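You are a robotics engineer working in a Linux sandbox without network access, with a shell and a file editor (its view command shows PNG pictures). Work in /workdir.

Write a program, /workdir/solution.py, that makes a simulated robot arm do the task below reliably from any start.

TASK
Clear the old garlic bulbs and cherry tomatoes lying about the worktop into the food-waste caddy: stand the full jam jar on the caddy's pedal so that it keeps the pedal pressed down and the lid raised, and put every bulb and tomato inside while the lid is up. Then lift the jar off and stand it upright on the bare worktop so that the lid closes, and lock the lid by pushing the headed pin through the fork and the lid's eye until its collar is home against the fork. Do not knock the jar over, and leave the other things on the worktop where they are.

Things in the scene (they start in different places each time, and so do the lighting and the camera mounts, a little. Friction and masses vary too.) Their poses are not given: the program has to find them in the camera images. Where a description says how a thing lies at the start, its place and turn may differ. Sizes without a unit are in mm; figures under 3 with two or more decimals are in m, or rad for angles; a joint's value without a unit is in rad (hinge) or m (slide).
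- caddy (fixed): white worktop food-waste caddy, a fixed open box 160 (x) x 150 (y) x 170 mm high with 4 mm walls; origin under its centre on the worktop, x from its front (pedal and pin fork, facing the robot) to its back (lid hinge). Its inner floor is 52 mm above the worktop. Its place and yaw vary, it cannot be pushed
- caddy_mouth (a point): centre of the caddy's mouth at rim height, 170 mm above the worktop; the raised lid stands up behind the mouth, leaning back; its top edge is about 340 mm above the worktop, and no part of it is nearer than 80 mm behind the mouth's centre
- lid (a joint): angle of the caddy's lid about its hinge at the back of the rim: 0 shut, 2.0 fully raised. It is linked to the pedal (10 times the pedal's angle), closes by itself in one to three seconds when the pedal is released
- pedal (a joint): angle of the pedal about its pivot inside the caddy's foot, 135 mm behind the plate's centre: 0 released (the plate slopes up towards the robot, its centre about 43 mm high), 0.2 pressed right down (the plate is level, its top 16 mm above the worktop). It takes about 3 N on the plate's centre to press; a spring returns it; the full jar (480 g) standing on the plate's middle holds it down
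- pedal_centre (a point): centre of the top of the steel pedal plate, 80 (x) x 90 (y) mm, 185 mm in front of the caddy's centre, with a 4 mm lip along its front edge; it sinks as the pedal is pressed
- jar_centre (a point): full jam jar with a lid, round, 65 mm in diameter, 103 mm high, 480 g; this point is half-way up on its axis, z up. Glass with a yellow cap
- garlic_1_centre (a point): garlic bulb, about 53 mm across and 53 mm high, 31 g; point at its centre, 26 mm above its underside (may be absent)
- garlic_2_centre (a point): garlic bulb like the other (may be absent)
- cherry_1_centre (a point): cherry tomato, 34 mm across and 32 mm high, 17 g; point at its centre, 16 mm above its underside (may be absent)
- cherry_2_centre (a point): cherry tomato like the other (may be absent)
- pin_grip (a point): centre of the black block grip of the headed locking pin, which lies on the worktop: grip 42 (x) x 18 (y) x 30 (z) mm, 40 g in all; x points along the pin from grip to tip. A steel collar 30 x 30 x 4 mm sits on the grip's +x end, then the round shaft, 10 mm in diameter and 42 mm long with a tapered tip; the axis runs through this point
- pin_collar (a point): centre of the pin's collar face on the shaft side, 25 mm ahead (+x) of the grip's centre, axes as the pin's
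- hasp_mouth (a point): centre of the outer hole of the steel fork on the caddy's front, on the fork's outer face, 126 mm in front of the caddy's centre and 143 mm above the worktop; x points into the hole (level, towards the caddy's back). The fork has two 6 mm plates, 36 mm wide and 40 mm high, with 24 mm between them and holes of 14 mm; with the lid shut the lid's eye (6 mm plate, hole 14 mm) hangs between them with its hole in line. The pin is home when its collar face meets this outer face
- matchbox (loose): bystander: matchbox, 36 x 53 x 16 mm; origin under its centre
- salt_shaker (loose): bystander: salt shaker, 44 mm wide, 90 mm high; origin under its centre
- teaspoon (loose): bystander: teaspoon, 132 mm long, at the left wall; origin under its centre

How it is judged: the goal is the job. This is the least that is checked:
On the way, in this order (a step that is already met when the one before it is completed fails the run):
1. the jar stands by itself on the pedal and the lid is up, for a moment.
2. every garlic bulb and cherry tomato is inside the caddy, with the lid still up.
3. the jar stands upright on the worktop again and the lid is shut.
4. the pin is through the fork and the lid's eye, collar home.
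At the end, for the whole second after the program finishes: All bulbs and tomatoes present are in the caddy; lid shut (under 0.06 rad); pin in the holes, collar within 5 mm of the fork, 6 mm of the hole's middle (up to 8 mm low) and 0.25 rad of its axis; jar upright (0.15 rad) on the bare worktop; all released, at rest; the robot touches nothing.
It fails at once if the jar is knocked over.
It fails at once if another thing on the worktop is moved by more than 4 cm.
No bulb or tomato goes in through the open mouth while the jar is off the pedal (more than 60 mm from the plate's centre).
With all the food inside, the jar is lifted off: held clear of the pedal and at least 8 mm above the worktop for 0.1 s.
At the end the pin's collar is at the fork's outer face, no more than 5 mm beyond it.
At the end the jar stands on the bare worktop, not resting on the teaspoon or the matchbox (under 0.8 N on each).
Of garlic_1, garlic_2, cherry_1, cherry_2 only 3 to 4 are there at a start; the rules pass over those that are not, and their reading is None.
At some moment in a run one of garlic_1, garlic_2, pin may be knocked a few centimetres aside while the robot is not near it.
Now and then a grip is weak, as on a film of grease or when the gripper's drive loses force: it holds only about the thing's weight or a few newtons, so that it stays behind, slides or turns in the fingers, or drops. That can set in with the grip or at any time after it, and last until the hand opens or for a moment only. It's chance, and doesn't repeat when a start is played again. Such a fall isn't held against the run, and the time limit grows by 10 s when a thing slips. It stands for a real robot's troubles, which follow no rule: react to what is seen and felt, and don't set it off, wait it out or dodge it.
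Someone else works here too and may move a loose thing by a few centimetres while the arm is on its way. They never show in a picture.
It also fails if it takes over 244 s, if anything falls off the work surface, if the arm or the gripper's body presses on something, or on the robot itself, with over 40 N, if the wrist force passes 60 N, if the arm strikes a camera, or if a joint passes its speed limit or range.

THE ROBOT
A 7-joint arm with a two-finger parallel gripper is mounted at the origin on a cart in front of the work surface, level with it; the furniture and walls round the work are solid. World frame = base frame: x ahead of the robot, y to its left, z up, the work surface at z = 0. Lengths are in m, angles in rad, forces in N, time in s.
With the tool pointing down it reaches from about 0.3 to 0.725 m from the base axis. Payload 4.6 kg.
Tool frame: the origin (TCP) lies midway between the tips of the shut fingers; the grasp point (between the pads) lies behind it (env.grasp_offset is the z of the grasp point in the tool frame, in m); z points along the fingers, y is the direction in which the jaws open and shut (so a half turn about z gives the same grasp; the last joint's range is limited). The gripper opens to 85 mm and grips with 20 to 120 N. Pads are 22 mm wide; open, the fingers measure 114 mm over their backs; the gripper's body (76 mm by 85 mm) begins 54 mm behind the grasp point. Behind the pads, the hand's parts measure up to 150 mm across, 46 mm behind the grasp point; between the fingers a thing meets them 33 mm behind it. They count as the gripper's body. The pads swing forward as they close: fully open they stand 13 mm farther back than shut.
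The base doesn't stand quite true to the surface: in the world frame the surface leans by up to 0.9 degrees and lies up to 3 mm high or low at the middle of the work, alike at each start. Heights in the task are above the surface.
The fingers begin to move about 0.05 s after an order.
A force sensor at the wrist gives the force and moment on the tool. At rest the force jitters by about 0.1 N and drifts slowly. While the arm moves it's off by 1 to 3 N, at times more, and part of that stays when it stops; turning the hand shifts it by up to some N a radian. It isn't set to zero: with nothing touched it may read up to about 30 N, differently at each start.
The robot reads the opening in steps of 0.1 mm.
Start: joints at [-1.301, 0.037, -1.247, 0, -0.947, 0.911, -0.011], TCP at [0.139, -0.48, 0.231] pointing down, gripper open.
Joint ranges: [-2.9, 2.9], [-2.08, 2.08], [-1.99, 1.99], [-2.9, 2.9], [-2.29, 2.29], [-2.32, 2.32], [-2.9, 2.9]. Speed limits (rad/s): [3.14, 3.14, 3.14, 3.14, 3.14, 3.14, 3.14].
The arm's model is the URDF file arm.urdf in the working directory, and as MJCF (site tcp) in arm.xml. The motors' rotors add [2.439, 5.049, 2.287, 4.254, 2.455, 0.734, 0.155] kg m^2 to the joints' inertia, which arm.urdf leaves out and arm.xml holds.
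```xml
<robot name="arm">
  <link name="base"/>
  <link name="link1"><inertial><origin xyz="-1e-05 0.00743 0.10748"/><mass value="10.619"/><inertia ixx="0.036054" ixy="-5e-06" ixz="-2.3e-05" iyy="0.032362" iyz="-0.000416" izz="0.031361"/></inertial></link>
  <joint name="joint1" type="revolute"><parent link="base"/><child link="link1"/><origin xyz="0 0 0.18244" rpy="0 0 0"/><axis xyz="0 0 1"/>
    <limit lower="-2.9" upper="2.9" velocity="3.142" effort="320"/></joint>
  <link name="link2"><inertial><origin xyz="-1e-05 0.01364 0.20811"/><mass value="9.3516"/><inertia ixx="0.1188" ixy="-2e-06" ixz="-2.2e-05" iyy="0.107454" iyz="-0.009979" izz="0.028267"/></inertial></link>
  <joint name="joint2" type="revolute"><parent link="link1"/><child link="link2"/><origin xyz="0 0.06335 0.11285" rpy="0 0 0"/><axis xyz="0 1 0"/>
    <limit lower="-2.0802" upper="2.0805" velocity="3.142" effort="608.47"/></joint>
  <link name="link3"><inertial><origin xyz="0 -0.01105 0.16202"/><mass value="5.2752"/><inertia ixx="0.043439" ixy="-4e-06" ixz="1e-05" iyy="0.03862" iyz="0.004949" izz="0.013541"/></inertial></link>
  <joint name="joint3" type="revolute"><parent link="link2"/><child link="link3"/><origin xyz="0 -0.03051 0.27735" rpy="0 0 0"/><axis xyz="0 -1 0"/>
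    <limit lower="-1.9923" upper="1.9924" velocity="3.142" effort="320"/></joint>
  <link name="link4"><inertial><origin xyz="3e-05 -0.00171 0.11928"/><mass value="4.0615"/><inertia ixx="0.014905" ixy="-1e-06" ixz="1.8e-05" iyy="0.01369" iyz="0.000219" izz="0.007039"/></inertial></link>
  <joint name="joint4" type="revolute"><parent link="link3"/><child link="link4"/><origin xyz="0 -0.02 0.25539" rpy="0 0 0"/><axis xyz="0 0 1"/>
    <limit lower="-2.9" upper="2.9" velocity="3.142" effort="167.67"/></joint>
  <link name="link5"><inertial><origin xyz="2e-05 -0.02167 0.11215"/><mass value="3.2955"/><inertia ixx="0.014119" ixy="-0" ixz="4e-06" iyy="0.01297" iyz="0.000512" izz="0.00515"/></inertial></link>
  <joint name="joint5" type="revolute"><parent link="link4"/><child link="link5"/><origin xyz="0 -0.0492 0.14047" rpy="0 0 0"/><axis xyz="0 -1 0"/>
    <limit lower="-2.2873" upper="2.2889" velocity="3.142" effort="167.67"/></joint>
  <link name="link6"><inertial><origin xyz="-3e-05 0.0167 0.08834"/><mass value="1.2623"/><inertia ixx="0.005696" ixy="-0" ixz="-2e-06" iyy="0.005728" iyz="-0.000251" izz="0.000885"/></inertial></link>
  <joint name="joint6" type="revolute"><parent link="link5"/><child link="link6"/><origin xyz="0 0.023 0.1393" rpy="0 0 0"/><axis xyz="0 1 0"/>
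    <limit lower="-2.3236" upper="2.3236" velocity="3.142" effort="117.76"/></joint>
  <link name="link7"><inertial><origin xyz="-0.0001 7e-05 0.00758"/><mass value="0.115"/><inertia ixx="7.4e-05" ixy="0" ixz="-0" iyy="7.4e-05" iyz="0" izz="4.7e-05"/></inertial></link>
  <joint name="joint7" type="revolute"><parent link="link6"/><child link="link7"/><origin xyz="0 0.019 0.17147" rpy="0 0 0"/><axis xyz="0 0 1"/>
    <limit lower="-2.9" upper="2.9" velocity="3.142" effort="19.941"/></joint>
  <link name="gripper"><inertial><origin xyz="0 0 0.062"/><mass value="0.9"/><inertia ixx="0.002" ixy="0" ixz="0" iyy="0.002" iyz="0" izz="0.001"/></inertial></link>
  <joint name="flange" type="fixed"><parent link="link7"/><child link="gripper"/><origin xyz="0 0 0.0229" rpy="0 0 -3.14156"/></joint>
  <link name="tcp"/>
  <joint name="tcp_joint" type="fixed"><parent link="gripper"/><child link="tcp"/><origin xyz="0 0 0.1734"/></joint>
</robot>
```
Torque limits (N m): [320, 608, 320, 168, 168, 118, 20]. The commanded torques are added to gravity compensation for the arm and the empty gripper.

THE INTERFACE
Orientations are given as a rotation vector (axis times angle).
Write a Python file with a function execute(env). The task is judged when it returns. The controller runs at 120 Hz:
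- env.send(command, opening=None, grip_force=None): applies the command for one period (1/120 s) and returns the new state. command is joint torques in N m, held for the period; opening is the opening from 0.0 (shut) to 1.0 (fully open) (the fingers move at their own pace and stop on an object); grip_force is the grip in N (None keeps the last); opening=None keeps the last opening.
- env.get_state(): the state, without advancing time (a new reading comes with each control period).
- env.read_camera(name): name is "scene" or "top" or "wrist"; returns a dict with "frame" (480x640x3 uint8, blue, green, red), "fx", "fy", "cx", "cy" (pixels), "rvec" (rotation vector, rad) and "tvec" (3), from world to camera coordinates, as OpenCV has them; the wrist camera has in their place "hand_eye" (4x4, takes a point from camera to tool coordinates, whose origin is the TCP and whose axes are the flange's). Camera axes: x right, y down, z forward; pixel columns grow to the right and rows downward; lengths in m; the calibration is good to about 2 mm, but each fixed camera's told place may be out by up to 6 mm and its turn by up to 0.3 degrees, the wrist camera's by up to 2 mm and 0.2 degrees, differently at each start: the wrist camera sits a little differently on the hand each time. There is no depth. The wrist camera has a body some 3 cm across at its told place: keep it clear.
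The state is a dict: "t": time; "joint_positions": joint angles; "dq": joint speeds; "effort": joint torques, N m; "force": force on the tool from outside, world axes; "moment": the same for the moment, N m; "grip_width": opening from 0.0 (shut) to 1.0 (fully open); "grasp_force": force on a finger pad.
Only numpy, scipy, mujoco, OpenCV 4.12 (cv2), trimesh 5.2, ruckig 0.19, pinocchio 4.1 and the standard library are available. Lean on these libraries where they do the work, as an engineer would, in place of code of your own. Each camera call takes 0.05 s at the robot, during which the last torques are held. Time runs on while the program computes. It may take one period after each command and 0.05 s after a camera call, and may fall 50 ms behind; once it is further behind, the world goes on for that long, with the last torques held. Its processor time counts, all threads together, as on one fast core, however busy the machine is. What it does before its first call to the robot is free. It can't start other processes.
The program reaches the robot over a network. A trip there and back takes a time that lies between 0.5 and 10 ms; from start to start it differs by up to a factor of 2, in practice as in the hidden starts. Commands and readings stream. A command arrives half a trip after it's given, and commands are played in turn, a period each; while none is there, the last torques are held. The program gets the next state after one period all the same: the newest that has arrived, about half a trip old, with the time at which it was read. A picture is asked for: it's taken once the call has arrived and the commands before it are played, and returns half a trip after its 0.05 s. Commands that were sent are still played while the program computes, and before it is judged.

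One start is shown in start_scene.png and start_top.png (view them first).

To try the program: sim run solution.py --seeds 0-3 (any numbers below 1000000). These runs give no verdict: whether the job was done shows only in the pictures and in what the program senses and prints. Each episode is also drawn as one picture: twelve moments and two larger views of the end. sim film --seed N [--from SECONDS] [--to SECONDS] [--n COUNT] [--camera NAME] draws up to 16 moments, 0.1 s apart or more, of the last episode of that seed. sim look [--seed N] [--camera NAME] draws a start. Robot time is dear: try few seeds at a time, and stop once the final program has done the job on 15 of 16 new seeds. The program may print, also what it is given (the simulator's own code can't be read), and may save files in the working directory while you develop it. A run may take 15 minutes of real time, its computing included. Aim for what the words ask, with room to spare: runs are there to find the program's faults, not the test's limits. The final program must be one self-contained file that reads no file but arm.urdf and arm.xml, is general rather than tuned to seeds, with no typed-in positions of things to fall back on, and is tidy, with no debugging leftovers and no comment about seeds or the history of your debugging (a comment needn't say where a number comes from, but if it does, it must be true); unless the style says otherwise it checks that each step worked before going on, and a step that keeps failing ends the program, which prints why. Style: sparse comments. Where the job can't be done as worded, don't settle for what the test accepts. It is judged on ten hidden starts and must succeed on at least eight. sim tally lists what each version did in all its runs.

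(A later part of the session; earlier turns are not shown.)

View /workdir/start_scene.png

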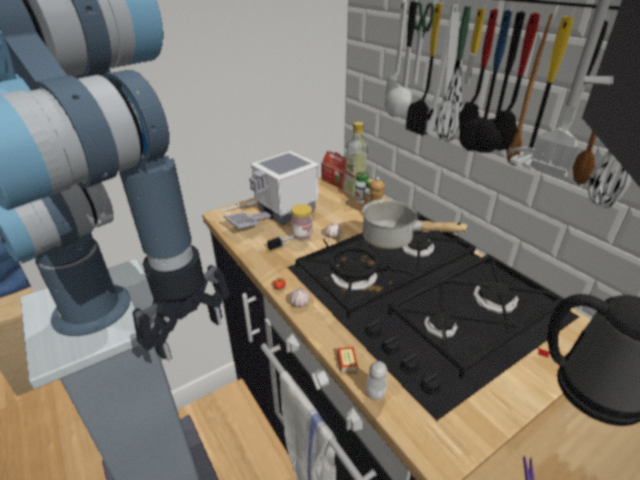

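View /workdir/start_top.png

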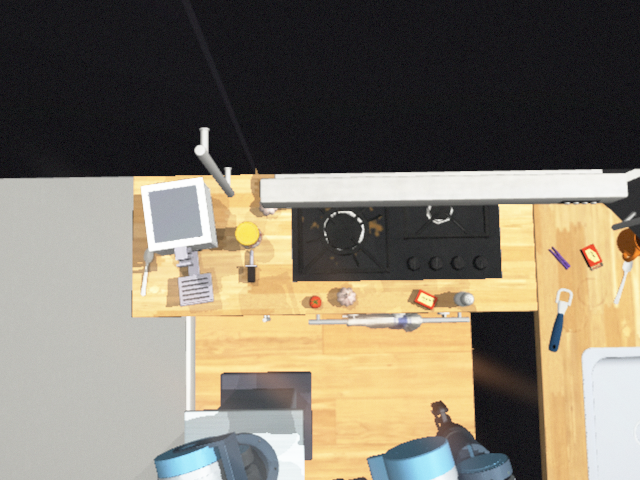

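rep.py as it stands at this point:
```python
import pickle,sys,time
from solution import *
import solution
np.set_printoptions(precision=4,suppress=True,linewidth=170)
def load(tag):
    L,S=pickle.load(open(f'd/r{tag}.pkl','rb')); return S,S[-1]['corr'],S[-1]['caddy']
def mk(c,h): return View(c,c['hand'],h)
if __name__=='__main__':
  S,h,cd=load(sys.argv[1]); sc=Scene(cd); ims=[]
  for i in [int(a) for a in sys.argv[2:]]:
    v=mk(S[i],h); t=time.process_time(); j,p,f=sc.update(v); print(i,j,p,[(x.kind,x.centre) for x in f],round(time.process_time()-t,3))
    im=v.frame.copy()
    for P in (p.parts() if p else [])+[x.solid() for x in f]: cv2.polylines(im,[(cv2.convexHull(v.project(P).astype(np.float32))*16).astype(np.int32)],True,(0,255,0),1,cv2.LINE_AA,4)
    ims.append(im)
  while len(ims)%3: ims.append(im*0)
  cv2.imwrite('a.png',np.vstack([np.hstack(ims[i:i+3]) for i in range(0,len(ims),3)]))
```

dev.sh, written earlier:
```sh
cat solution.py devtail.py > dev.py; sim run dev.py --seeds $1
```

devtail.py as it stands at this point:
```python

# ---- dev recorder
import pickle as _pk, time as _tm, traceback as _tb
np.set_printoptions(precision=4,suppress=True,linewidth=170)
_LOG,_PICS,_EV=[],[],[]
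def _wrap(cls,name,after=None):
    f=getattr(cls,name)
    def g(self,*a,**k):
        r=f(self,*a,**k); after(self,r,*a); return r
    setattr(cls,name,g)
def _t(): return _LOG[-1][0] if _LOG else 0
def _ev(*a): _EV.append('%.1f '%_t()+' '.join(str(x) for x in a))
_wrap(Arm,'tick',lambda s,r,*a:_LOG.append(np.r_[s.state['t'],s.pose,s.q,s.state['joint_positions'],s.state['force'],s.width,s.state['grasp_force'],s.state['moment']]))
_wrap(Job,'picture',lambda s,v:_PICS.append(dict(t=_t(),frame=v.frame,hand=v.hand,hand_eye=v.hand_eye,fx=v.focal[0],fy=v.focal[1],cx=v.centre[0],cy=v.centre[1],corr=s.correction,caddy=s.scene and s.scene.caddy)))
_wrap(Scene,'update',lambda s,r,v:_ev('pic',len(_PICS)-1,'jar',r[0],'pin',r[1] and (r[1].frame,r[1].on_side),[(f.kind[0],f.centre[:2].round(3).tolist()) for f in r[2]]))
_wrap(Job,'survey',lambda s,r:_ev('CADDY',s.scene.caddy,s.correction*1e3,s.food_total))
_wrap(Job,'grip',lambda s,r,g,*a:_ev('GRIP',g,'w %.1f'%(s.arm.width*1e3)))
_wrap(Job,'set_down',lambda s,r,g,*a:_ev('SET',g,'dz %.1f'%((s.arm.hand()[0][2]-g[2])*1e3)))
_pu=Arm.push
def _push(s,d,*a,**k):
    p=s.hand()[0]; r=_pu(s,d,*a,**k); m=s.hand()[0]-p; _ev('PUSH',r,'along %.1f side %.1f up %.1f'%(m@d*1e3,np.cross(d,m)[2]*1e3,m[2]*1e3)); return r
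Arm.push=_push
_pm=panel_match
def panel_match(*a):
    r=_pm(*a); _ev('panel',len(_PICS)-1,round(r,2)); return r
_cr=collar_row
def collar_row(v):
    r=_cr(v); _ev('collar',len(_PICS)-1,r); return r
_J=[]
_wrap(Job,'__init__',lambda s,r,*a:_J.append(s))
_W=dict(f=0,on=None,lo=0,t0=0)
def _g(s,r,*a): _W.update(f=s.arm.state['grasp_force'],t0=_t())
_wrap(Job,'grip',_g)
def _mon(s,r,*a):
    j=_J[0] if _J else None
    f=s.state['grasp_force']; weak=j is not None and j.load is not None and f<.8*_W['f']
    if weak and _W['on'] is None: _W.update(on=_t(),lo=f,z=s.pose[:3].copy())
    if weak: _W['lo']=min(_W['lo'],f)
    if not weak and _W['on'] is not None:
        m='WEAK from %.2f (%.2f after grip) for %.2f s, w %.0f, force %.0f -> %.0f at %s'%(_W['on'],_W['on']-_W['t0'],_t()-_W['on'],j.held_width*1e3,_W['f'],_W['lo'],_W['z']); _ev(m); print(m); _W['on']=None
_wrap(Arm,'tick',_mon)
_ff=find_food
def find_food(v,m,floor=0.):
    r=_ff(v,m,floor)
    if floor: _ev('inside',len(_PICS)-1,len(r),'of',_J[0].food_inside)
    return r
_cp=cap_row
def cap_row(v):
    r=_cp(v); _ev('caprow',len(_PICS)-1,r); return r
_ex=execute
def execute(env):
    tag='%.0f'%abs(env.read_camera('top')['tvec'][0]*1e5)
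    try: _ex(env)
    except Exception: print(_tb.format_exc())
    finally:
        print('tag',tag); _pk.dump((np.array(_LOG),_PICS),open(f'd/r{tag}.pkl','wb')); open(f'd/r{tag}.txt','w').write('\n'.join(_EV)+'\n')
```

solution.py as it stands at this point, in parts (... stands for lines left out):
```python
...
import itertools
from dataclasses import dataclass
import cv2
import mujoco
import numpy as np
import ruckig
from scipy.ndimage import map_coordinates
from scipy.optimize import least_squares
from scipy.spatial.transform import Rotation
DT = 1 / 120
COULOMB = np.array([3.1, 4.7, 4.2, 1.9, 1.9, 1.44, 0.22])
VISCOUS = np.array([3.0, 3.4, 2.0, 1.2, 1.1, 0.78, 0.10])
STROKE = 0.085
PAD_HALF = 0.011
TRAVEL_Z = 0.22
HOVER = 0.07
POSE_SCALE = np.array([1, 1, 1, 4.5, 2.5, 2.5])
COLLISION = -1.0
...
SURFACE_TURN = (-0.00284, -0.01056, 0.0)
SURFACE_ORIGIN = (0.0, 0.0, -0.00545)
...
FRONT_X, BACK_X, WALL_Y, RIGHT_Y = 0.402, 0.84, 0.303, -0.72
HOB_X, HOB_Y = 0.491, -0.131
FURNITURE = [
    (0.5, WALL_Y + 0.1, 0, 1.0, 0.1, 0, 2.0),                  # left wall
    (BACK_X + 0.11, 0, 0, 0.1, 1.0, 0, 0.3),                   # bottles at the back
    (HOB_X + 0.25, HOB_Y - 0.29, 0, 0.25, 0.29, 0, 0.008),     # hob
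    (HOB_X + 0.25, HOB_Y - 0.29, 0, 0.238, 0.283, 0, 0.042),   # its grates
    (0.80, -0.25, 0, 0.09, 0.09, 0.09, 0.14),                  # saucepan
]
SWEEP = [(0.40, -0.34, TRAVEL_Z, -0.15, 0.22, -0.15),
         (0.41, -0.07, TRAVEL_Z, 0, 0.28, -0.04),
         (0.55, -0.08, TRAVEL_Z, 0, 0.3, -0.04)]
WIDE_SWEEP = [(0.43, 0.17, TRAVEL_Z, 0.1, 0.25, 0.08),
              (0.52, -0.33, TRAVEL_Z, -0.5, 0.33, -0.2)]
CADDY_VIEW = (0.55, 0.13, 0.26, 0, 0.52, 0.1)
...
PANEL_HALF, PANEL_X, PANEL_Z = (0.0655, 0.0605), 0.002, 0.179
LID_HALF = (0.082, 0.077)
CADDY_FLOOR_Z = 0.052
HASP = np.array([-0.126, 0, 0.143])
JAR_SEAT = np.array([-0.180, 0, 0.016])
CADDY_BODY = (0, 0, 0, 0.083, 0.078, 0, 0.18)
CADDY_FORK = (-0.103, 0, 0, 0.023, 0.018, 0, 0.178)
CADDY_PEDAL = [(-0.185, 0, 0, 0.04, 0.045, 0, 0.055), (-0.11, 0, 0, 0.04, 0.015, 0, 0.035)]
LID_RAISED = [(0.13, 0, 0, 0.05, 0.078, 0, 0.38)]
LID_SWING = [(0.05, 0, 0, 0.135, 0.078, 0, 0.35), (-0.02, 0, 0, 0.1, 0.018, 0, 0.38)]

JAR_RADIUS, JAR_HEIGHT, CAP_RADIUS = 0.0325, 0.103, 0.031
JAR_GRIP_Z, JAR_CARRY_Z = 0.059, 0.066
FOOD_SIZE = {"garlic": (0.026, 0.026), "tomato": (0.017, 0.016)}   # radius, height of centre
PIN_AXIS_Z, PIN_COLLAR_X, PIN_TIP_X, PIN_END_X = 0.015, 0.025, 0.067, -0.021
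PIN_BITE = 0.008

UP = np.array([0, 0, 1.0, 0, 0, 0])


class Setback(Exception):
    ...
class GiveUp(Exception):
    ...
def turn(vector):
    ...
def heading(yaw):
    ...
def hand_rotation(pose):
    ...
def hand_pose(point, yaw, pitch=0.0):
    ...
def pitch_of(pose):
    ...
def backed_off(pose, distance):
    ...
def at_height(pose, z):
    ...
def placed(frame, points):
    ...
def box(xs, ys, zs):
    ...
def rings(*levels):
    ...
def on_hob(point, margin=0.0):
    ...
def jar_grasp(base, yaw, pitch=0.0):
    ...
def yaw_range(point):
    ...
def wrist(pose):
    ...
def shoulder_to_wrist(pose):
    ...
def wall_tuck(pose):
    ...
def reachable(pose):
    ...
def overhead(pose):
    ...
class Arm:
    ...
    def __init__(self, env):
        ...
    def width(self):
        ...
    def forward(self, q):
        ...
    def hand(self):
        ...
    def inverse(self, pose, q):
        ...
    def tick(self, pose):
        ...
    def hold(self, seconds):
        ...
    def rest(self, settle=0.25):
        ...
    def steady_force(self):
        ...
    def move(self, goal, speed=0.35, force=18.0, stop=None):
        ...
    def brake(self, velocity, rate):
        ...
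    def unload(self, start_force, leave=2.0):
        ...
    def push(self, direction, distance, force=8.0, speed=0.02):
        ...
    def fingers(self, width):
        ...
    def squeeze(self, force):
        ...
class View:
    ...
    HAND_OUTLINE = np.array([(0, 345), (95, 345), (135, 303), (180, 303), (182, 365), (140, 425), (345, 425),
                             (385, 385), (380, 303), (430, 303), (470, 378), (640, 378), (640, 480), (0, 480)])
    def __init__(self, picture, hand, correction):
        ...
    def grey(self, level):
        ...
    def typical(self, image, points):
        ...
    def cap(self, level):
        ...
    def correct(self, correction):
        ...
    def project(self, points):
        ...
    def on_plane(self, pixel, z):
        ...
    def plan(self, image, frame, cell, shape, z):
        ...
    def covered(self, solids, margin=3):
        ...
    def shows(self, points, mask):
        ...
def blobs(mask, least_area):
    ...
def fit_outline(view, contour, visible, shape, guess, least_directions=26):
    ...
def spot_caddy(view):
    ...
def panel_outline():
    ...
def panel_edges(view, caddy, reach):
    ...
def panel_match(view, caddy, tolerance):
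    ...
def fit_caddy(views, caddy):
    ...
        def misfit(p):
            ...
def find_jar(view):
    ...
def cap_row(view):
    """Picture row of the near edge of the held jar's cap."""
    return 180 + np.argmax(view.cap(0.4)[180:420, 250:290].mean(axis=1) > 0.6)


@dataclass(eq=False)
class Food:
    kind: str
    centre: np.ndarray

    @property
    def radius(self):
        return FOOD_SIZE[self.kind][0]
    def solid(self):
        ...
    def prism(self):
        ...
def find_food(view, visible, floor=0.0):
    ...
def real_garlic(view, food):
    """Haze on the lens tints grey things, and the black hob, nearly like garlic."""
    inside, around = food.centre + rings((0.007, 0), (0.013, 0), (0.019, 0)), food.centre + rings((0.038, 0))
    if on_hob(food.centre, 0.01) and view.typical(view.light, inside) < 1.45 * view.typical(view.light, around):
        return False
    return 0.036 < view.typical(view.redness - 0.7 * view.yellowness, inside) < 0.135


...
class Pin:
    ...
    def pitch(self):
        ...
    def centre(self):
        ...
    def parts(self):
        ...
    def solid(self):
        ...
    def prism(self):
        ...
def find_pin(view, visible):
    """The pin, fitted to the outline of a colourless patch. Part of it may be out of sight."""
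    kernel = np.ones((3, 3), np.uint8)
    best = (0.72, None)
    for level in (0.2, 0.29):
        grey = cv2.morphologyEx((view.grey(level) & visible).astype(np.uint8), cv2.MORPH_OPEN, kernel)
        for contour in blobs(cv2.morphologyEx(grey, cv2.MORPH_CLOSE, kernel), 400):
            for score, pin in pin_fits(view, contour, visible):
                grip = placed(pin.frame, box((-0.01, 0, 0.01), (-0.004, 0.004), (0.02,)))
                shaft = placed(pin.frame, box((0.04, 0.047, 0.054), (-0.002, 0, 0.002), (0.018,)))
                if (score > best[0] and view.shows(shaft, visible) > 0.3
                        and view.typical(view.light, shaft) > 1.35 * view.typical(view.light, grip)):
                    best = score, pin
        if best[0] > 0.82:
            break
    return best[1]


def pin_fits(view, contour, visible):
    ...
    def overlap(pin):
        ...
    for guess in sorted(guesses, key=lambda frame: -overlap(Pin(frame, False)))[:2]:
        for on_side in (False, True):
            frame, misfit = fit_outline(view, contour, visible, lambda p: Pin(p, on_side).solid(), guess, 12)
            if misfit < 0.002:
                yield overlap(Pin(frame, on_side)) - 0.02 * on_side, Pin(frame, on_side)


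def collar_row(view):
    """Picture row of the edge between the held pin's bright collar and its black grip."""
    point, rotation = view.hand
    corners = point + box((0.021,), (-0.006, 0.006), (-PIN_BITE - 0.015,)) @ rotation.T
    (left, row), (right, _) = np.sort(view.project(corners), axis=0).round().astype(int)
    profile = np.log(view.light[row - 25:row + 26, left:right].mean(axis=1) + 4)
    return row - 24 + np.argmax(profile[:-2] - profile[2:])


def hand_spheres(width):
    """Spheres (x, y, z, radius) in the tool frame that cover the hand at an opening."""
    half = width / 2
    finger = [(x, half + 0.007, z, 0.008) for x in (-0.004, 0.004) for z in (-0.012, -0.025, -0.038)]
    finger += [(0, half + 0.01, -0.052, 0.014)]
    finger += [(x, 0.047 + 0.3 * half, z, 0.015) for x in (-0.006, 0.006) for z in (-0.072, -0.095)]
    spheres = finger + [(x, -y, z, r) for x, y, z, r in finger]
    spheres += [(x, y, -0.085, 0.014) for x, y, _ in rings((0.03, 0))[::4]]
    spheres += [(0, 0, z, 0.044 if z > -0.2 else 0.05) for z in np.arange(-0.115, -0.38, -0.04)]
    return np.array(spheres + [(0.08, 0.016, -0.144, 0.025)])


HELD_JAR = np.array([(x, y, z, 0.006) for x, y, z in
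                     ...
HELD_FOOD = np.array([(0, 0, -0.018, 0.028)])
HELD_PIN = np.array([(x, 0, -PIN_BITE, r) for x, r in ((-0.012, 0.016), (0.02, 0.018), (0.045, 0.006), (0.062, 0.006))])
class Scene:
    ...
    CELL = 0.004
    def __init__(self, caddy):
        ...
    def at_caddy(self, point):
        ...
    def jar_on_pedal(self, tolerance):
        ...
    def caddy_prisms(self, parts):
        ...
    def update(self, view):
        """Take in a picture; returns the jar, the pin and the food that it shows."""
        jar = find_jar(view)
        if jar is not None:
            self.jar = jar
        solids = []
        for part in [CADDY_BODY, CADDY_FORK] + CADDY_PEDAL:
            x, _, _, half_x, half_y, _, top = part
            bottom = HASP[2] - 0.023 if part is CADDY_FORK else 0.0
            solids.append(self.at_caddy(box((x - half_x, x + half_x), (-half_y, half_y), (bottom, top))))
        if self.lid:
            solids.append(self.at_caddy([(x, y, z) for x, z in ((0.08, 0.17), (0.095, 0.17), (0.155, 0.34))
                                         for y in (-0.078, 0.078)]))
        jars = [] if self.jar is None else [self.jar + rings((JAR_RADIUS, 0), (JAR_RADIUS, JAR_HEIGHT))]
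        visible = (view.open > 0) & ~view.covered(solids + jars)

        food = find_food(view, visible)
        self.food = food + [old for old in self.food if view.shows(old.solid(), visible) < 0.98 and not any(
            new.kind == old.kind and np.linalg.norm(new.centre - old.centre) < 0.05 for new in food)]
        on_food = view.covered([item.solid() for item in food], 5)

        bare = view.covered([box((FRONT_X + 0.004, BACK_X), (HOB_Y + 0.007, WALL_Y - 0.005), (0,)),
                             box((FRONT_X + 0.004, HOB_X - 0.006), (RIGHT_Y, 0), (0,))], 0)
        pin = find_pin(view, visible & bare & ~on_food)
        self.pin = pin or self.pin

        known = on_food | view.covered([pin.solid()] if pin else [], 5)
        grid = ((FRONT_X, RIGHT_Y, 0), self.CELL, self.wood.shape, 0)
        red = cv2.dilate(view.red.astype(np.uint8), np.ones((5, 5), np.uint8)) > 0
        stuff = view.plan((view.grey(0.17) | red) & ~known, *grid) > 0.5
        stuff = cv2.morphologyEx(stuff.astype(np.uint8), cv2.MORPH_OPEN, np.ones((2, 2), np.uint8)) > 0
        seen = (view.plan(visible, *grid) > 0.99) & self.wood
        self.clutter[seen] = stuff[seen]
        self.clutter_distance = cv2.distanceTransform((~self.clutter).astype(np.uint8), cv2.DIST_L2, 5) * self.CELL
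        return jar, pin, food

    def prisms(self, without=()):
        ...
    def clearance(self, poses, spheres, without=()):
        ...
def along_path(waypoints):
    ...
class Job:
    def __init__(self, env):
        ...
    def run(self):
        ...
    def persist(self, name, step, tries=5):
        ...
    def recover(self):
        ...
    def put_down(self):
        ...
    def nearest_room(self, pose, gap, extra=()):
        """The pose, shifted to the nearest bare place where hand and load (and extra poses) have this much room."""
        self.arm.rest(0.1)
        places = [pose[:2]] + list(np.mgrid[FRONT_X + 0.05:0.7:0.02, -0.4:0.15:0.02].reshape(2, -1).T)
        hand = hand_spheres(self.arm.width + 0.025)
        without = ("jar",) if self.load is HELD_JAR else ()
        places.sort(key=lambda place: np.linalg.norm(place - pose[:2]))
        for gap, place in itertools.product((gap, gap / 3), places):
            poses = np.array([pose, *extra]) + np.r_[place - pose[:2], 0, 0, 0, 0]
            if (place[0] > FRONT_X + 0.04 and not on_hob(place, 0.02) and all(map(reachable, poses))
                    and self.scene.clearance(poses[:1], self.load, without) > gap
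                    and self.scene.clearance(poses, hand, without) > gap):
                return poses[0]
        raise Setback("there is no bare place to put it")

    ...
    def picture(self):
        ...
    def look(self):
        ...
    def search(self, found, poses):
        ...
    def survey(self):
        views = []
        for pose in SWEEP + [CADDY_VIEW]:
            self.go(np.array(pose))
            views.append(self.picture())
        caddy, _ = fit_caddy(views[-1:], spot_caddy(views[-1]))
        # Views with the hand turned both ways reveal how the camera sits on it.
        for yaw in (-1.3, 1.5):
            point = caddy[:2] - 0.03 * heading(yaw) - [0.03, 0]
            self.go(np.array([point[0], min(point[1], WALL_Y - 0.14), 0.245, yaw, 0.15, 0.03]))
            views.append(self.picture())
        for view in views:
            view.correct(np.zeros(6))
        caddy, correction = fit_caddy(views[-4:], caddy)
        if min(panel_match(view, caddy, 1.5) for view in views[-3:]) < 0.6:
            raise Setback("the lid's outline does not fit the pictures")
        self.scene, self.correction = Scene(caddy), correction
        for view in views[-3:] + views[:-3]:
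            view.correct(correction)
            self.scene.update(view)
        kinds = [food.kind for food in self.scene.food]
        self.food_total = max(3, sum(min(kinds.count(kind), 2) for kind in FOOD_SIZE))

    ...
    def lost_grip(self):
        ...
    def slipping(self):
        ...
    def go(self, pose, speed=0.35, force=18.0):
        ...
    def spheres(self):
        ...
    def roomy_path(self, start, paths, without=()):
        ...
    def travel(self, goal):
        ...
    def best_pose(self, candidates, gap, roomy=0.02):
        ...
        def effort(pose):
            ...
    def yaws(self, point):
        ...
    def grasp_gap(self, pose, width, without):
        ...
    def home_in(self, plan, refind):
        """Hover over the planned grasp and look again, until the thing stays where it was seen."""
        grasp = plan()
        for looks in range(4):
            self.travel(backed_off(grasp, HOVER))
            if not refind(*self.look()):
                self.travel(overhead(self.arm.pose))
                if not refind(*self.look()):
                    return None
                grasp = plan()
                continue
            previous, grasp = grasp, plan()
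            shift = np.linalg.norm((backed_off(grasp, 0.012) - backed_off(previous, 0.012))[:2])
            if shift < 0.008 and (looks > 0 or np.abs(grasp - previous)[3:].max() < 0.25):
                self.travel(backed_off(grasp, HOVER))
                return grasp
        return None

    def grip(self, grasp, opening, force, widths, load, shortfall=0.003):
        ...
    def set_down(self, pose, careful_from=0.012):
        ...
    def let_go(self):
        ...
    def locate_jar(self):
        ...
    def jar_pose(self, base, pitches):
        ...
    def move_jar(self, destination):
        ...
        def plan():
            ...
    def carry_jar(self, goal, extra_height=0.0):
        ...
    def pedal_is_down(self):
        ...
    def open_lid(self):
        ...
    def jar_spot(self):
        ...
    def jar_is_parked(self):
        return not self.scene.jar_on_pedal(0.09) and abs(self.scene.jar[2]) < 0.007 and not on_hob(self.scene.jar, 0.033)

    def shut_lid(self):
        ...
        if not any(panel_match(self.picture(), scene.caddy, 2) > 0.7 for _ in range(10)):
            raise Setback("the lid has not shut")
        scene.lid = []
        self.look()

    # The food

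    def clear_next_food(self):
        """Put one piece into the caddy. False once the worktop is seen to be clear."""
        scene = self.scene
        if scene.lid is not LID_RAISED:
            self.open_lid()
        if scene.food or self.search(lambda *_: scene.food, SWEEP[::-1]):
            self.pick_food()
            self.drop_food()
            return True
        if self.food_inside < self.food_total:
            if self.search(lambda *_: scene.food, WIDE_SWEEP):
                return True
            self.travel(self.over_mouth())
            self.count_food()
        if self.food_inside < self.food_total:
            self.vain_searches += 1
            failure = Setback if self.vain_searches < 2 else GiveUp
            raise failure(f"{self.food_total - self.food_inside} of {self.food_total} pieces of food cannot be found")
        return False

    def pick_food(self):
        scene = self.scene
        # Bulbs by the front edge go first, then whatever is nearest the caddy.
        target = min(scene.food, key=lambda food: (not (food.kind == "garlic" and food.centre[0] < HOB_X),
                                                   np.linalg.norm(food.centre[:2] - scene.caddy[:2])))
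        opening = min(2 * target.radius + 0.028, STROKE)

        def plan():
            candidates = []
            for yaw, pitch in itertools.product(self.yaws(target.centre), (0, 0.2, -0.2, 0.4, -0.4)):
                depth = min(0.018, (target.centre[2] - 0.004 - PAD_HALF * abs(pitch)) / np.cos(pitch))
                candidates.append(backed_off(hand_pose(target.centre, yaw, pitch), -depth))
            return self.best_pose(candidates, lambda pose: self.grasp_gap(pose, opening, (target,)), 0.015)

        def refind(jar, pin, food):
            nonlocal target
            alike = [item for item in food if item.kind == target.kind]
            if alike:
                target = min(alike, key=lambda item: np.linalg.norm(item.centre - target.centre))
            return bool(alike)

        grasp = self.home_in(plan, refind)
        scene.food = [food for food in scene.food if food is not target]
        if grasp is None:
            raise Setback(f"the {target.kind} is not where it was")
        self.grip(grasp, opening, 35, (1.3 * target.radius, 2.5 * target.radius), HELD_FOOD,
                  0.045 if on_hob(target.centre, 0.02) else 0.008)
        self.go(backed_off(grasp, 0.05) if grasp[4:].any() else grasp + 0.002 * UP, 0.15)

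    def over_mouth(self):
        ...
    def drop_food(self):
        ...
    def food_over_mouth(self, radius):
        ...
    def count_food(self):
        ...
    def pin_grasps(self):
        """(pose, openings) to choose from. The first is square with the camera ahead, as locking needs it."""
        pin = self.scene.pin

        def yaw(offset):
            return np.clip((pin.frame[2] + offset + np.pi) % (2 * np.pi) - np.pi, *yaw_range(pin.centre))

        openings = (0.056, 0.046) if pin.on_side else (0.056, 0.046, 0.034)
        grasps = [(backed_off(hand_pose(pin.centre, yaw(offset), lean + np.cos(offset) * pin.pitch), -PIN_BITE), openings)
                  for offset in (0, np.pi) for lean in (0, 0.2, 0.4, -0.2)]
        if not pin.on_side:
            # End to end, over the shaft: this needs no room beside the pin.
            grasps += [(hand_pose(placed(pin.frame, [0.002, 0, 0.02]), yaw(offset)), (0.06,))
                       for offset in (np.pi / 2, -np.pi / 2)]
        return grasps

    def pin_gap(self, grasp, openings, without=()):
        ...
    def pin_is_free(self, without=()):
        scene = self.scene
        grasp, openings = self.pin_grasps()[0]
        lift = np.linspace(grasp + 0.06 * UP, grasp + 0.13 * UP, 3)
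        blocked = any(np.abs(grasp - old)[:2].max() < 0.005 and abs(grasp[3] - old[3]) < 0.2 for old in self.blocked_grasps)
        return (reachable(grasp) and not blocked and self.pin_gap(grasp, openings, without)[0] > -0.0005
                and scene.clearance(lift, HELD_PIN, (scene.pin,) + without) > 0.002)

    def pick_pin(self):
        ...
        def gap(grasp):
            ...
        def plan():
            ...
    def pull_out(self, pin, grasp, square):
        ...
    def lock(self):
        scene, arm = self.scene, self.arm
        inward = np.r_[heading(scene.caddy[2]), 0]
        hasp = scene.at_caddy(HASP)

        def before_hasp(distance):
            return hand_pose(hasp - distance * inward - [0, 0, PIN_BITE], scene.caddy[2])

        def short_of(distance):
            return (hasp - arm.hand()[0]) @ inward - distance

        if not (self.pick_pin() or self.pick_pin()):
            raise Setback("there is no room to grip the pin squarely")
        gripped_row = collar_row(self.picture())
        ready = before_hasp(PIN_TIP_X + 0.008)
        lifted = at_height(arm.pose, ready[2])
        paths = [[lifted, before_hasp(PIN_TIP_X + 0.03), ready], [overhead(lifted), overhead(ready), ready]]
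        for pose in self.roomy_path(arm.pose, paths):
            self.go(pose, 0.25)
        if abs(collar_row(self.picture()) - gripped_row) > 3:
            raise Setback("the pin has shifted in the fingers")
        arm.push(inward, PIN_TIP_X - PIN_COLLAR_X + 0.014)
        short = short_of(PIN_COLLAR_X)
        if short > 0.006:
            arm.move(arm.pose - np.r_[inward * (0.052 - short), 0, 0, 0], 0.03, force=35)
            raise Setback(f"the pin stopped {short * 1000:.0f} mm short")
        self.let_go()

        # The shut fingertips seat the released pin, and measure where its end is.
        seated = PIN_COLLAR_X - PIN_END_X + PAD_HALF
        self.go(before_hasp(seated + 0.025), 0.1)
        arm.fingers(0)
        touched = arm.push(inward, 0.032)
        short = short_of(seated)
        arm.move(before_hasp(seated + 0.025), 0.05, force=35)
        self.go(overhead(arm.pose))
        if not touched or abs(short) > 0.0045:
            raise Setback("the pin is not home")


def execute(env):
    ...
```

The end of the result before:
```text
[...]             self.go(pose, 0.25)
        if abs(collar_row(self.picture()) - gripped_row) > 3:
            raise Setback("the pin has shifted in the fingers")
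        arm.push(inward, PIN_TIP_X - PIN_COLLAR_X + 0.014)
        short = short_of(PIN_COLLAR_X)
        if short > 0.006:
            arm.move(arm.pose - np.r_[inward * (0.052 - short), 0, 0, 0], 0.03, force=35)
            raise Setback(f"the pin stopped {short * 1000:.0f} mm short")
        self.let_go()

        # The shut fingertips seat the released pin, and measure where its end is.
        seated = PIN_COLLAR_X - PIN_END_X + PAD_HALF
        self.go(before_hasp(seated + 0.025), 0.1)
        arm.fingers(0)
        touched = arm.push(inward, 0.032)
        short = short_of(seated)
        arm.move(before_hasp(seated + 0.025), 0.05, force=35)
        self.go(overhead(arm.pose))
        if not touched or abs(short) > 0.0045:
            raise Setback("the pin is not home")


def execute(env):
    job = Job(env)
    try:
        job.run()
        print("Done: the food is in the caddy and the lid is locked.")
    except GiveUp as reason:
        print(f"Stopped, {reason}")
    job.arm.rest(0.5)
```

```bash
cd /workdir; wc -l solution.py; grep -E "^\s*(def|class) " solution.py | sort | uniq -d; ls -la d/r16059*; sed -i "s|_pk.dump((np.array(_LOG),_PICS),open(f'd/r{tag}.pkl','wb'))|_pk.dump((np.array(_LOG),_PICS[:6]+_PICS[6:][-38:]),open(f'd/r{tag}.pkl','wb'))|" devtail.py; sim film --seed 14 --from 116 --to 133 --n 12 --camera wrist
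```

View /workdir/pics/film_27_14.png

```text
1299 solution.py
        def plan():
    def __init__(self, env):
    def prism(self):
    def solid(self):
-rw-r--r-- 1 agent agent 67108864 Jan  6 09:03 d/r16059.pkl
picture: /workdir/pics/part_2_14.png
```

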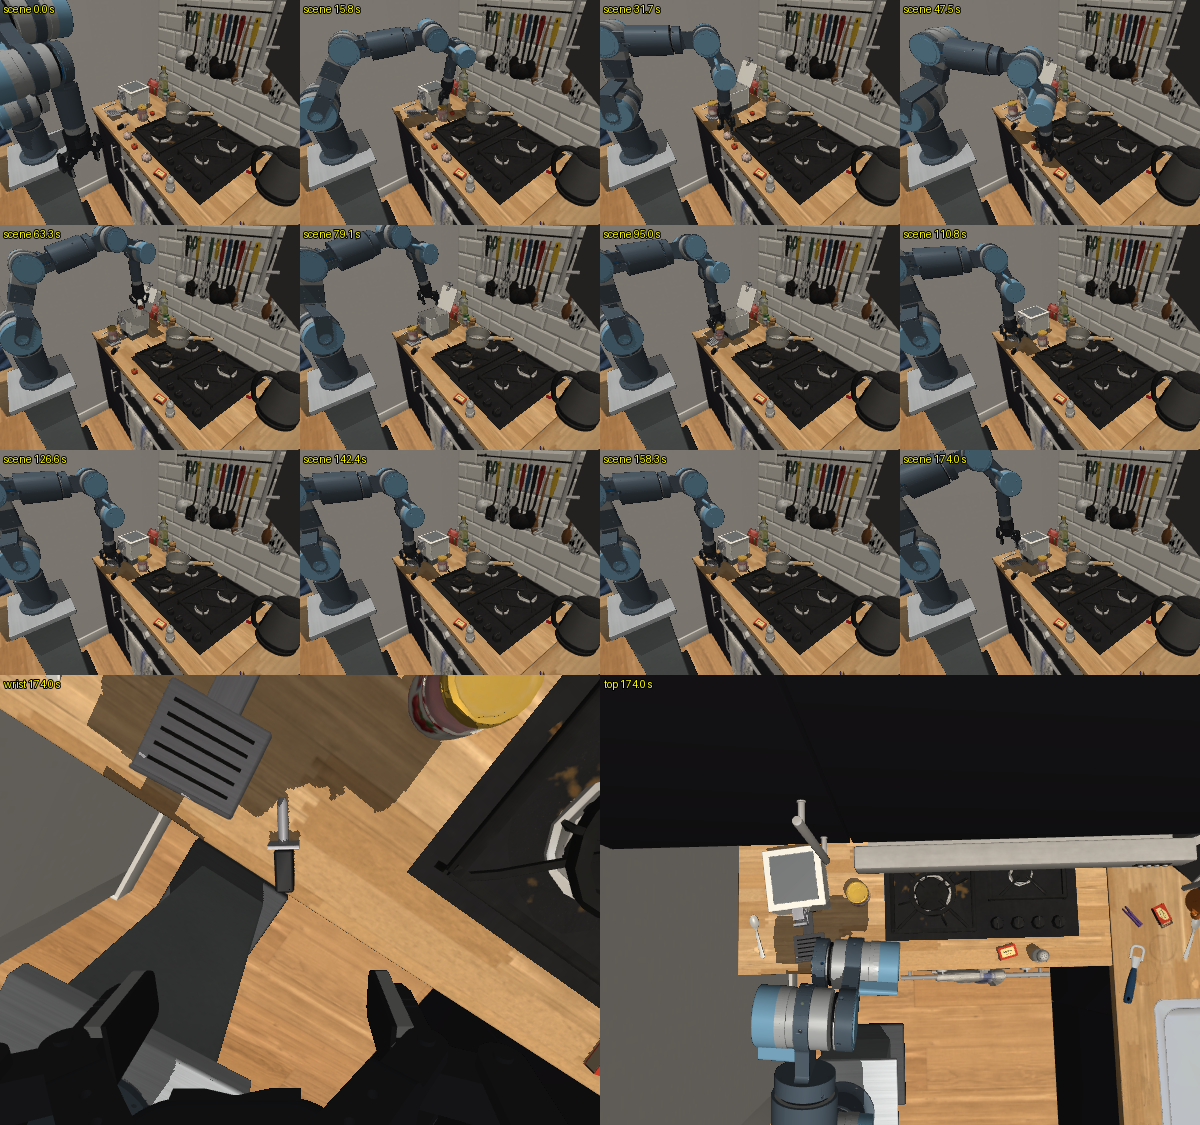

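```bash
cd /workdir; python - <<'E'
import pickle
u=pickle._Unpickler(open('d/r16059.pkl','rb'))
try: u.load()
except Exception as e: print(type(e))
L=u.metastack[0][0]; S=[d for st in u.metastack+[u.stack] for d in st if isinstance(d,dict) and 'frame' in d and 'caddy' in d]
print(len(S),[(i,round(c['t'],1)) for i,c in enumerate(S)][28:45]); pickle.dump((L,S),open('d/r16059.pkl','wb'))
E
cat > dbg.py <<'E'
from rep import *
S,h,cd=load(sys.argv[1])
_p=solution.pin_fits
def pf(view,c,vis):
    r=list(_p(view,c,vis))
    for sc,pin in r:
        grip = placed(pin.frame, box((-0.01, 0, 0.01), (-0.004, 0.004), (0.02,))); shaft = placed(pin.frame, box((0.04, 0.047, 0.054), (-0.002, 0, 0.002), (0.018,)))
        print('   %.2f'%sc,pin,view.typical(view.light,shaft),view.typical(view.light,grip))
    return r
solution.pin_fits=pf
for i in sys.argv[2:]: print(i); Scene(cd).update(mk(S[int(i)],h))
E
python rep.py 16059 7 8 9 34 35 36; python dbg.py 16059 34 35 36
```

View /workdir/a.png

```text
<class 'EOFError'>
67 [(28, np.float64(92.2)), (29, np.float64(93.3)), (30, np.float64(104.1)), (31, np.float64(107.6)), (32, np.float64(107.9)), (33, np.float64(110.6)), (34, np.float64(112.2)), (35, np.float64(113.7)), (36, np.float64(115.3)), (37, np.float64(116.8)), (38, np.float64(118.4)), (39, np.float64(119.9)), (40, np.float64(121.4)), (41, np.float64(122.0)), (42, np.float64(123.4)), (43, np.float64(125.0)), (44, np.float64(126.5))]
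7 None Pin(frame=array([ 0.4589, -0.0594,  0.1643]), on_side=False) [('tomato', array([ 0.7186, -0.0426,  0.016 ]))] 0.164
8 None Pin(frame=array([ 0.4606, -0.0596,  0.1625]), on_side=False) [('tomato', array([ 0.7183, -0.0427,  0.016 ]))] 0.265
9 [0.4808 0.0836 0.016 ] Pin(frame=array([ 0.4615, -0.0614,  0.2102]), on_side=False) [] 0.226
34 None Pin(frame=array([ 0.4285, -0.0287,  0.6059]), on_side=False) [] 0.213
35 None None [] 0.152
36 None Pin(frame=array([ 0.4271, -0.0288,  0.5947]), on_side=False) [('garlic', array([ 0.6118, -0.0577,  0.026 ]))] 0.072
34
   0.82 Pin(frame=array([ 0.4273, -0.0284,  0.5928]), on_side=False) 145.0 78.5
   0.62 Pin(frame=array([ 0.4265, -0.0259,  0.5503]), on_side=True) 149.0 80.5
   0.62 Pin(frame=array([ 0.4618, -0.0049, -2.4617]), on_side=False) 81.0 124.5
   0.86 Pin(frame=array([ 0.4285, -0.0287,  0.6059]), on_side=False) 144.0 79.0
   0.65 Pin(frame=array([ 0.4278, -0.0261,  0.5615]), on_side=True) 144.0 76.5
   0.86 Pin(frame=array([ 0.4285, -0.0287,  0.6059]), on_side=False) 144.0 79.0
   0.65 Pin(frame=array([ 0.4278, -0.0261,  0.5615]), on_side=True) 144.0 76.5
35
   0.88 Pin(frame=array([ 0.4282, -0.029 ,  0.614 ]), on_side=False) 81.0 75.0
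   0.69 Pin(frame=array([ 0.4289, -0.0285,  0.6092]), on_side=True) 81.0 75.0
   0.56 Pin(frame=array([ 0.6425, -0.1003,  2.3237]), on_side=False) 0.0 0.0
   0.60 Pin(frame=array([ 0.6401, -0.0979,  2.3303]), on_side=True) 60.0 0.0
   0.42 Pin(frame=array([ 0.6237, -0.0634,  0.0056]), on_side=False) 0.0 0.0
   0.90 Pin(frame=array([ 0.429 , -0.0293,  0.6264]), on_side=False) 81.0 75.5
   0.71 Pin(frame=array([ 0.4297, -0.0287,  0.6207]), on_side=True) 81.0 76.0
36
   0.82 Pin(frame=array([ 0.4271, -0.0288,  0.5947]), on_side=False) 146.0 78.5
   0.61 Pin(frame=array([ 0.4264, -0.0261,  0.5483]), on_side=True) 156.0 79.5
   0.82 Pin(frame=array([ 0.4271, -0.0288,  0.5947]), on_side=False) 146.0 78.5
   0.61 Pin(frame=array([ 0.4264, -0.0261,  0.5483]), on_side=True) 156.0 79.5
```

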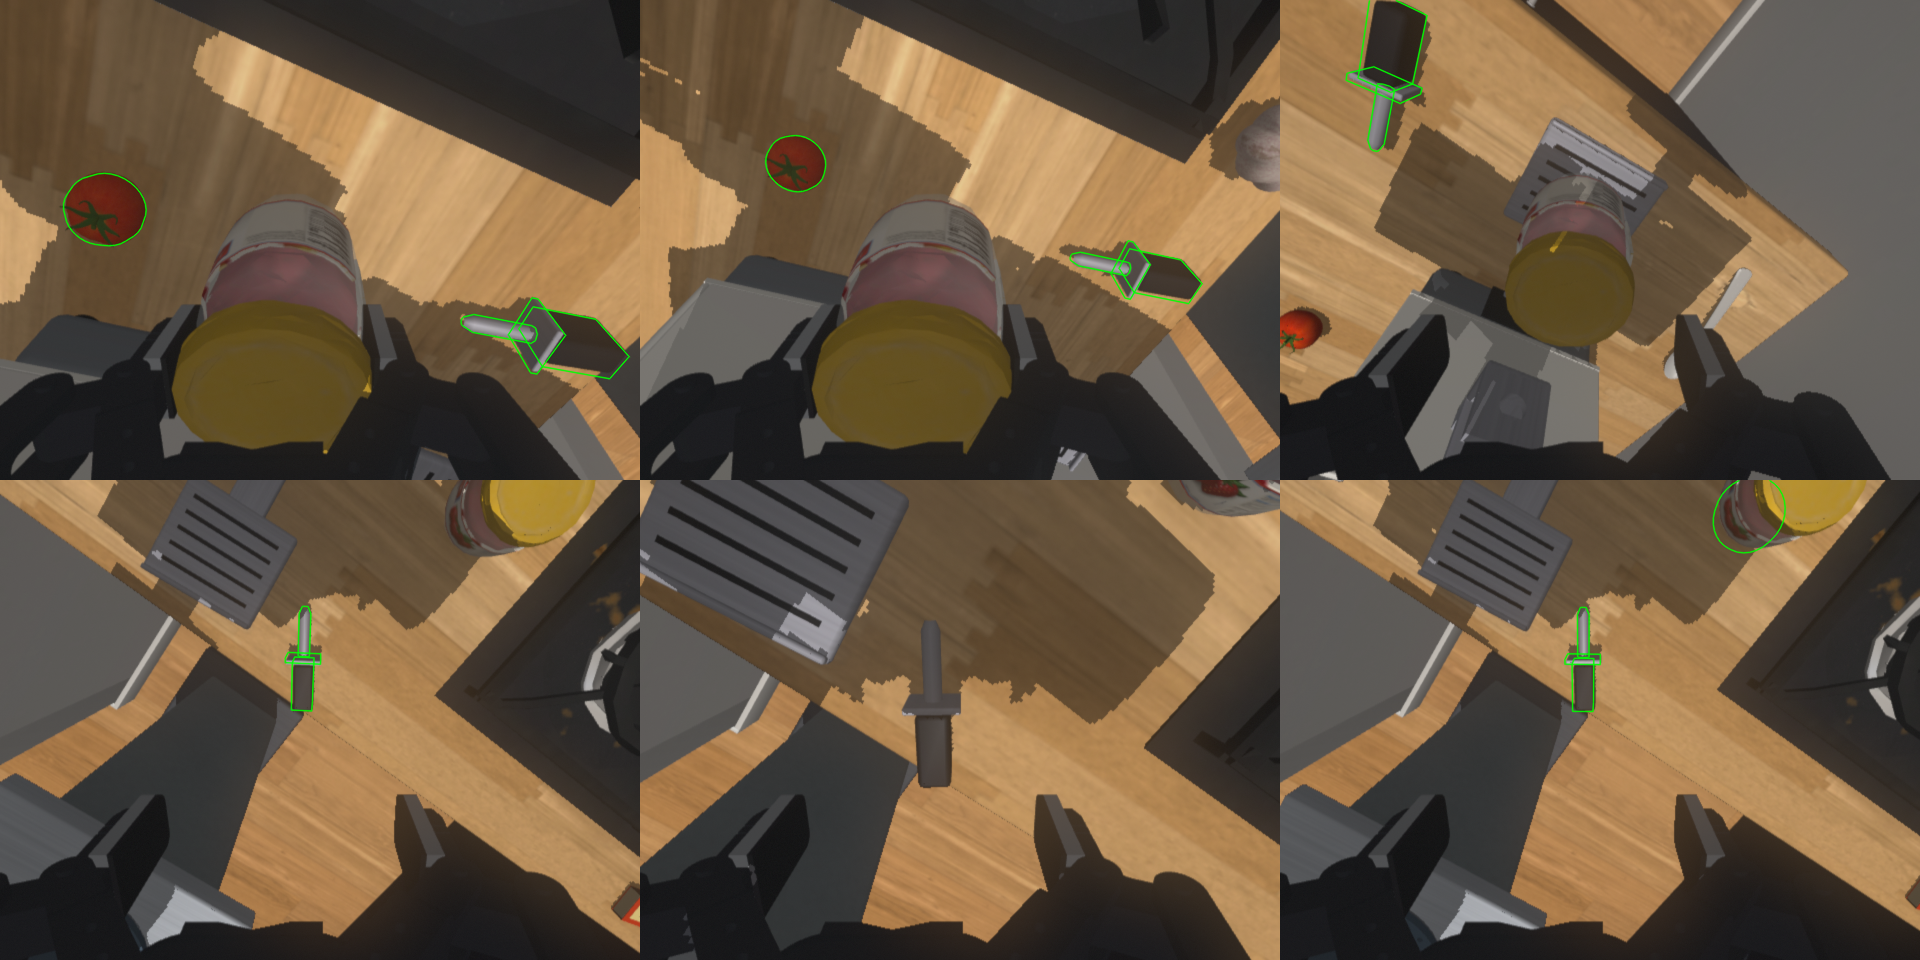

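```bash
cd /workdir; python - <<'E'
s=open('solution.py').read()
def R(a,b):
    global s
    assert s.count(a)==1,(a,s.count(a)); s=s.replace(a,b)
def B(a,b,new):
    global s
    i=s.index(a); j=s.index(b,i) if b else len(s); s=s[:i]+new+s[j:]
R('''                if (score > best[0] and view.shows(shaft, visible) > 0.3
                        and view.typical(view.light, shaft) > 1.35 * view.typical(view.light, grip)):
''','''                score -= 0.07 * (view.typical(view.light, shaft) < 1.35 * view.typical(view.light, grip))
                if score > best[0] and view.shows(shaft, visible) > 0.3:
''')
B("def collar_row","def hand_spheres",'''def collar_edge(view):
    """Darkening, row by row, round the place where the held pin's collar meets its black grip."""
    point, rotation = view.hand
    corners = point + box((0.021,), (-0.006, 0.006), (-PIN_BITE - 0.015,)) @ rotation.T
    (left, row), (right, _) = np.sort(view.project(corners), axis=0).round().astype(int)
    profile = np.log(view.light[row - 25:row + 26, left:right].mean(axis=1) + 4)
    return profile[:-2] - profile[2:]


def edge_moved(before, after):
    row = 12 + before[12:-12].argmax()
    return before[row] > 0.2 and after.max() > 0.3 and after[row - 2:row + 3].max() < 0.3 * after.max()


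''')
R("gripped_row = collar_row(self.picture())","gripped_edge = collar_edge(self.picture())")
R("if abs(collar_row(self.picture()) - gripped_row) > 3:","if edge_moved(gripped_edge, collar_edge(self.picture())):")
R("inside) < 0.135","inside) < 0.12")
B("        for looks in range(4):","            previous, grasp =",'''        for looks in range(4):
            self.travel(backed_off(grasp, HOVER))
            if not refind(*self.look()):
                self.travel(overhead(self.arm.pose))
                if not refind(*self.look()):
                    return None
''')
R('''    centre: np.ndarray

    @property
    def radius''','''    centre: np.ndarray
    confirmed: bool = False

    @property
    def radius''')
B("        self.food = food + [old","        on_food =",'''        for new in food:
            same = [old for old in self.food if old.kind == new.kind and np.linalg.norm(new.centre - old.centre) < 0.05]
            self.food = [old for old in self.food if old not in same]
            # The jam and its label can pass for food in a single picture.
            new.confirmed = bool(same) or new.centre[1] < HOB_Y
        self.food = food + [old for old in self.food if view.shows(old.solid(), visible) < 0.98]
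''')
R('''        kinds = [food.kind for food in self.scene.food]
        self.food_total = max(3, sum(min(kinds.count(kind), 2) for kind in FOOD_SIZE))
''','''        self.tally_food()
''')
R('''        for view in views[-3:] + views[:-3]:
            view.correct(correction)
            self.scene.update(view)
''','''        for view in views:
            view.correct(correction)
        self.scene.jar = next((jar for jar in map(find_jar, views[1:]) if jar is not None), None)
        for view in views[-3:] + views[:-3]:
            self.scene.update(view)
''')
R('''    def clear_next_food(self):''','''    def tally_food(self):
        kinds = [food.kind for food in self.scene.food if food.confirmed]
        self.food_total = max(FEWEST_PIECES, sum(min(kinds.count(kind), 2) for kind in FOOD_SIZE))

    def clear_next_food(self):''')
R('''        self.tally_food()
''','''        kinds = [food.kind for food in self.scene.food if food.confirmed]
        self.food_total = max(FEWEST_PIECES, sum(min(kinds.count(kind), 2) for kind in FOOD_SIZE))
''')
B("    def tally_food","    def clear_next_food","")
R("PIN_AXIS_Z, PIN_COLLAR_X, PIN_TIP_X","FEWEST_PIECES = 3\nPIN_AXIS_Z, PIN_COLLAR_X, PIN_TIP_X")
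R('''        self.go(backed_off(grasp, 0.05) if grasp[4:].any() else grasp + 0.002 * UP, 0.15)
''','''        if pitch_of(grasp):
            self.go(backed_off(grasp, 0.05), 0.15)
''')
R('''        return not self.scene.jar_on_pedal(0.09) and abs(self.scene.jar[2]) < 0.007 and not on_hob(self.scene.jar, 0.033)
''','''        jar = self.scene.jar
        return not self.scene.jar_on_pedal(0.09) and abs(jar[2]) < 0.007 and not on_hob(jar, JAR_RADIUS)
''')
R('''        grasps = [(backed_off(hand_pose(pin.centre, yaw(offset), lean + np.cos(offset) * pin.pitch), -PIN_BITE), openings)
                  for offset in (0, np.pi) for lean in (0, 0.2, 0.4, -0.2)]
''','''        poses = [hand_pose(pin.centre, yaw(offset), lean + np.cos(offset) * pin.pitch)
                 for offset in (0, np.pi) for lean in (0, 0.2, 0.4, -0.2)]
        grasps = [(backed_off(pose, -PIN_BITE), openings) for pose in poses]
''')
R('''        blocked = any(np.abs(grasp - old)[:2].max() < 0.005 and abs(grasp[3] - old[3]) < 0.2 for old in self.blocked_grasps)
''','''        blocked = any(np.allclose(grasp[:4], old[:4], atol=[0.005, 0.005, 0.005, 0.2]) for old in self.blocked_grasps)
''')
R("for gap, place in itertools.product((gap, gap / 3), places):","for least, place in itertools.product((gap, gap / 3), places):")
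s=s.replace("self.load, without) > gap","self.load, without) > least").replace("hand, without) > gap","hand, without) > least")
open('solution.py','w').write(s)
s=open('devtail.py').read()
i=s.index("_cr=collar_row"); j=s.index("_J=[]")
s=s[:i]+'''_em=edge_moved
def edge_moved(a,b):
    r=_em(a,b); _ev('collar',a.argmax(),a.max().round(2),b.argmax(),b.max().round(2),r); return r
'''+s[j:]
open('devtail.py','w').write(s)
E
python -c "
import numpy as np;print(np.allclose(np.zeros(4),np.ones(4)*.001,atol=[0.005, 0.005, 0.005, 0.2]))"; awk 'length>120{print FILENAME": "FNR": "length}' solution.py
cat > reg.py <<'E'
from rep import *
import glob
from collections import Counter
for f in sorted(glob.glob('d/r*.pkl')):
    tag=f[3:-4]; S,h,cd=load(tag); sc=Scene(cd); P=[]
    for i,c in enumerate(S):
        z=c['hand'][0][2]
        if z<.06 or abs(z-.125)<.012: continue
        sc.lid=LID_RAISED if 27<c['t']<85 else []
        j,p,fo=sc.update(mk(c,h))
        if p: P.append((round(p.frame[0]*50)/50,round(p.frame[1]*50)/50,p.on_side))
    print(tag,{'%.2f,%.2f%s'%(k[0],k[1],'S'*k[2]):v for k,v in Counter(P).items()})
E
python reg.py; sh dev.sh 14,15
```

```text
True
15953 {'0.50,-0.06': 8}
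16059 {'0.46,-0.06': 4, '0.42,-0.02': 37, '0.42,-0.04': 1}
16068 {'0.44,-0.04': 6, '0.44,-0.02': 1}
16875 {'0.50,-0.02': 4, '0.44,0.04': 7, '0.44,-0.10': 2}
16919 {'0.50,-0.06': 8}
17083 {'0.46,-0.02': 7, '0.48,-0.08': 5}
17234 {'0.48,-0.04': 10, '0.44,0.04': 2}
17348 {'0.44,-0.04': 3, '0.42,0.04': 5}
17355 {'0.50,-0.06': 5, '0.52,0.04': 9}
18188 {'0.54,-0.04': 6, '0.54,-0.04S': 1, '0.52,-0.04': 8}
18338 {'0.44,-0.10': 2, '0.50,-0.08': 6}
19482 {'0.44,-0.02': 26, '0.44,0.00': 1}
19880 {'0.54,-0.08': 13, '0.52,-0.08': 2}
20365 {'0.54,-0.06': 11}
seed 14: ran (130.5 s, 2.24 s of it while the program computed)
  peaks (forces smoothed over 0.04 s; joint_speed as a share of its limit): {'wrist_N': 19.27, 'joint_speed': 0.63}; upsets: ['pin knocked at 42.7 s']
  printed:
    60.3 s, clearing the food: the grip is weak
    Done: the food is in the caddy and the lid is locked.
    tag 16059
seed 15: ran (147.64 s, 1.88 s of it while the program computed)
  peaks (forces smoothed over 0.04 s; joint_speed as a share of its limit): {'wrist_N': 16.37, 'joint_speed': 0.75}; upsets: ['pin knocked at 35.3 s']
  printed:
    74.7 s, clearing the food: the grip went weak
    WEAK from 74.53 (0.35 after grip) for 1.92 s, w 31, force 34 -> 23 at [ 0.4354 -0.4111  0.0144]
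    Done: the food is in the caddy and the lid is locked.
    tag 16667
seed 14 drawn, picture: /workdir/pics/film_29_14.png
seed 15 drawn, picture: /workdir/pics/film_29_15.png
2 run
```

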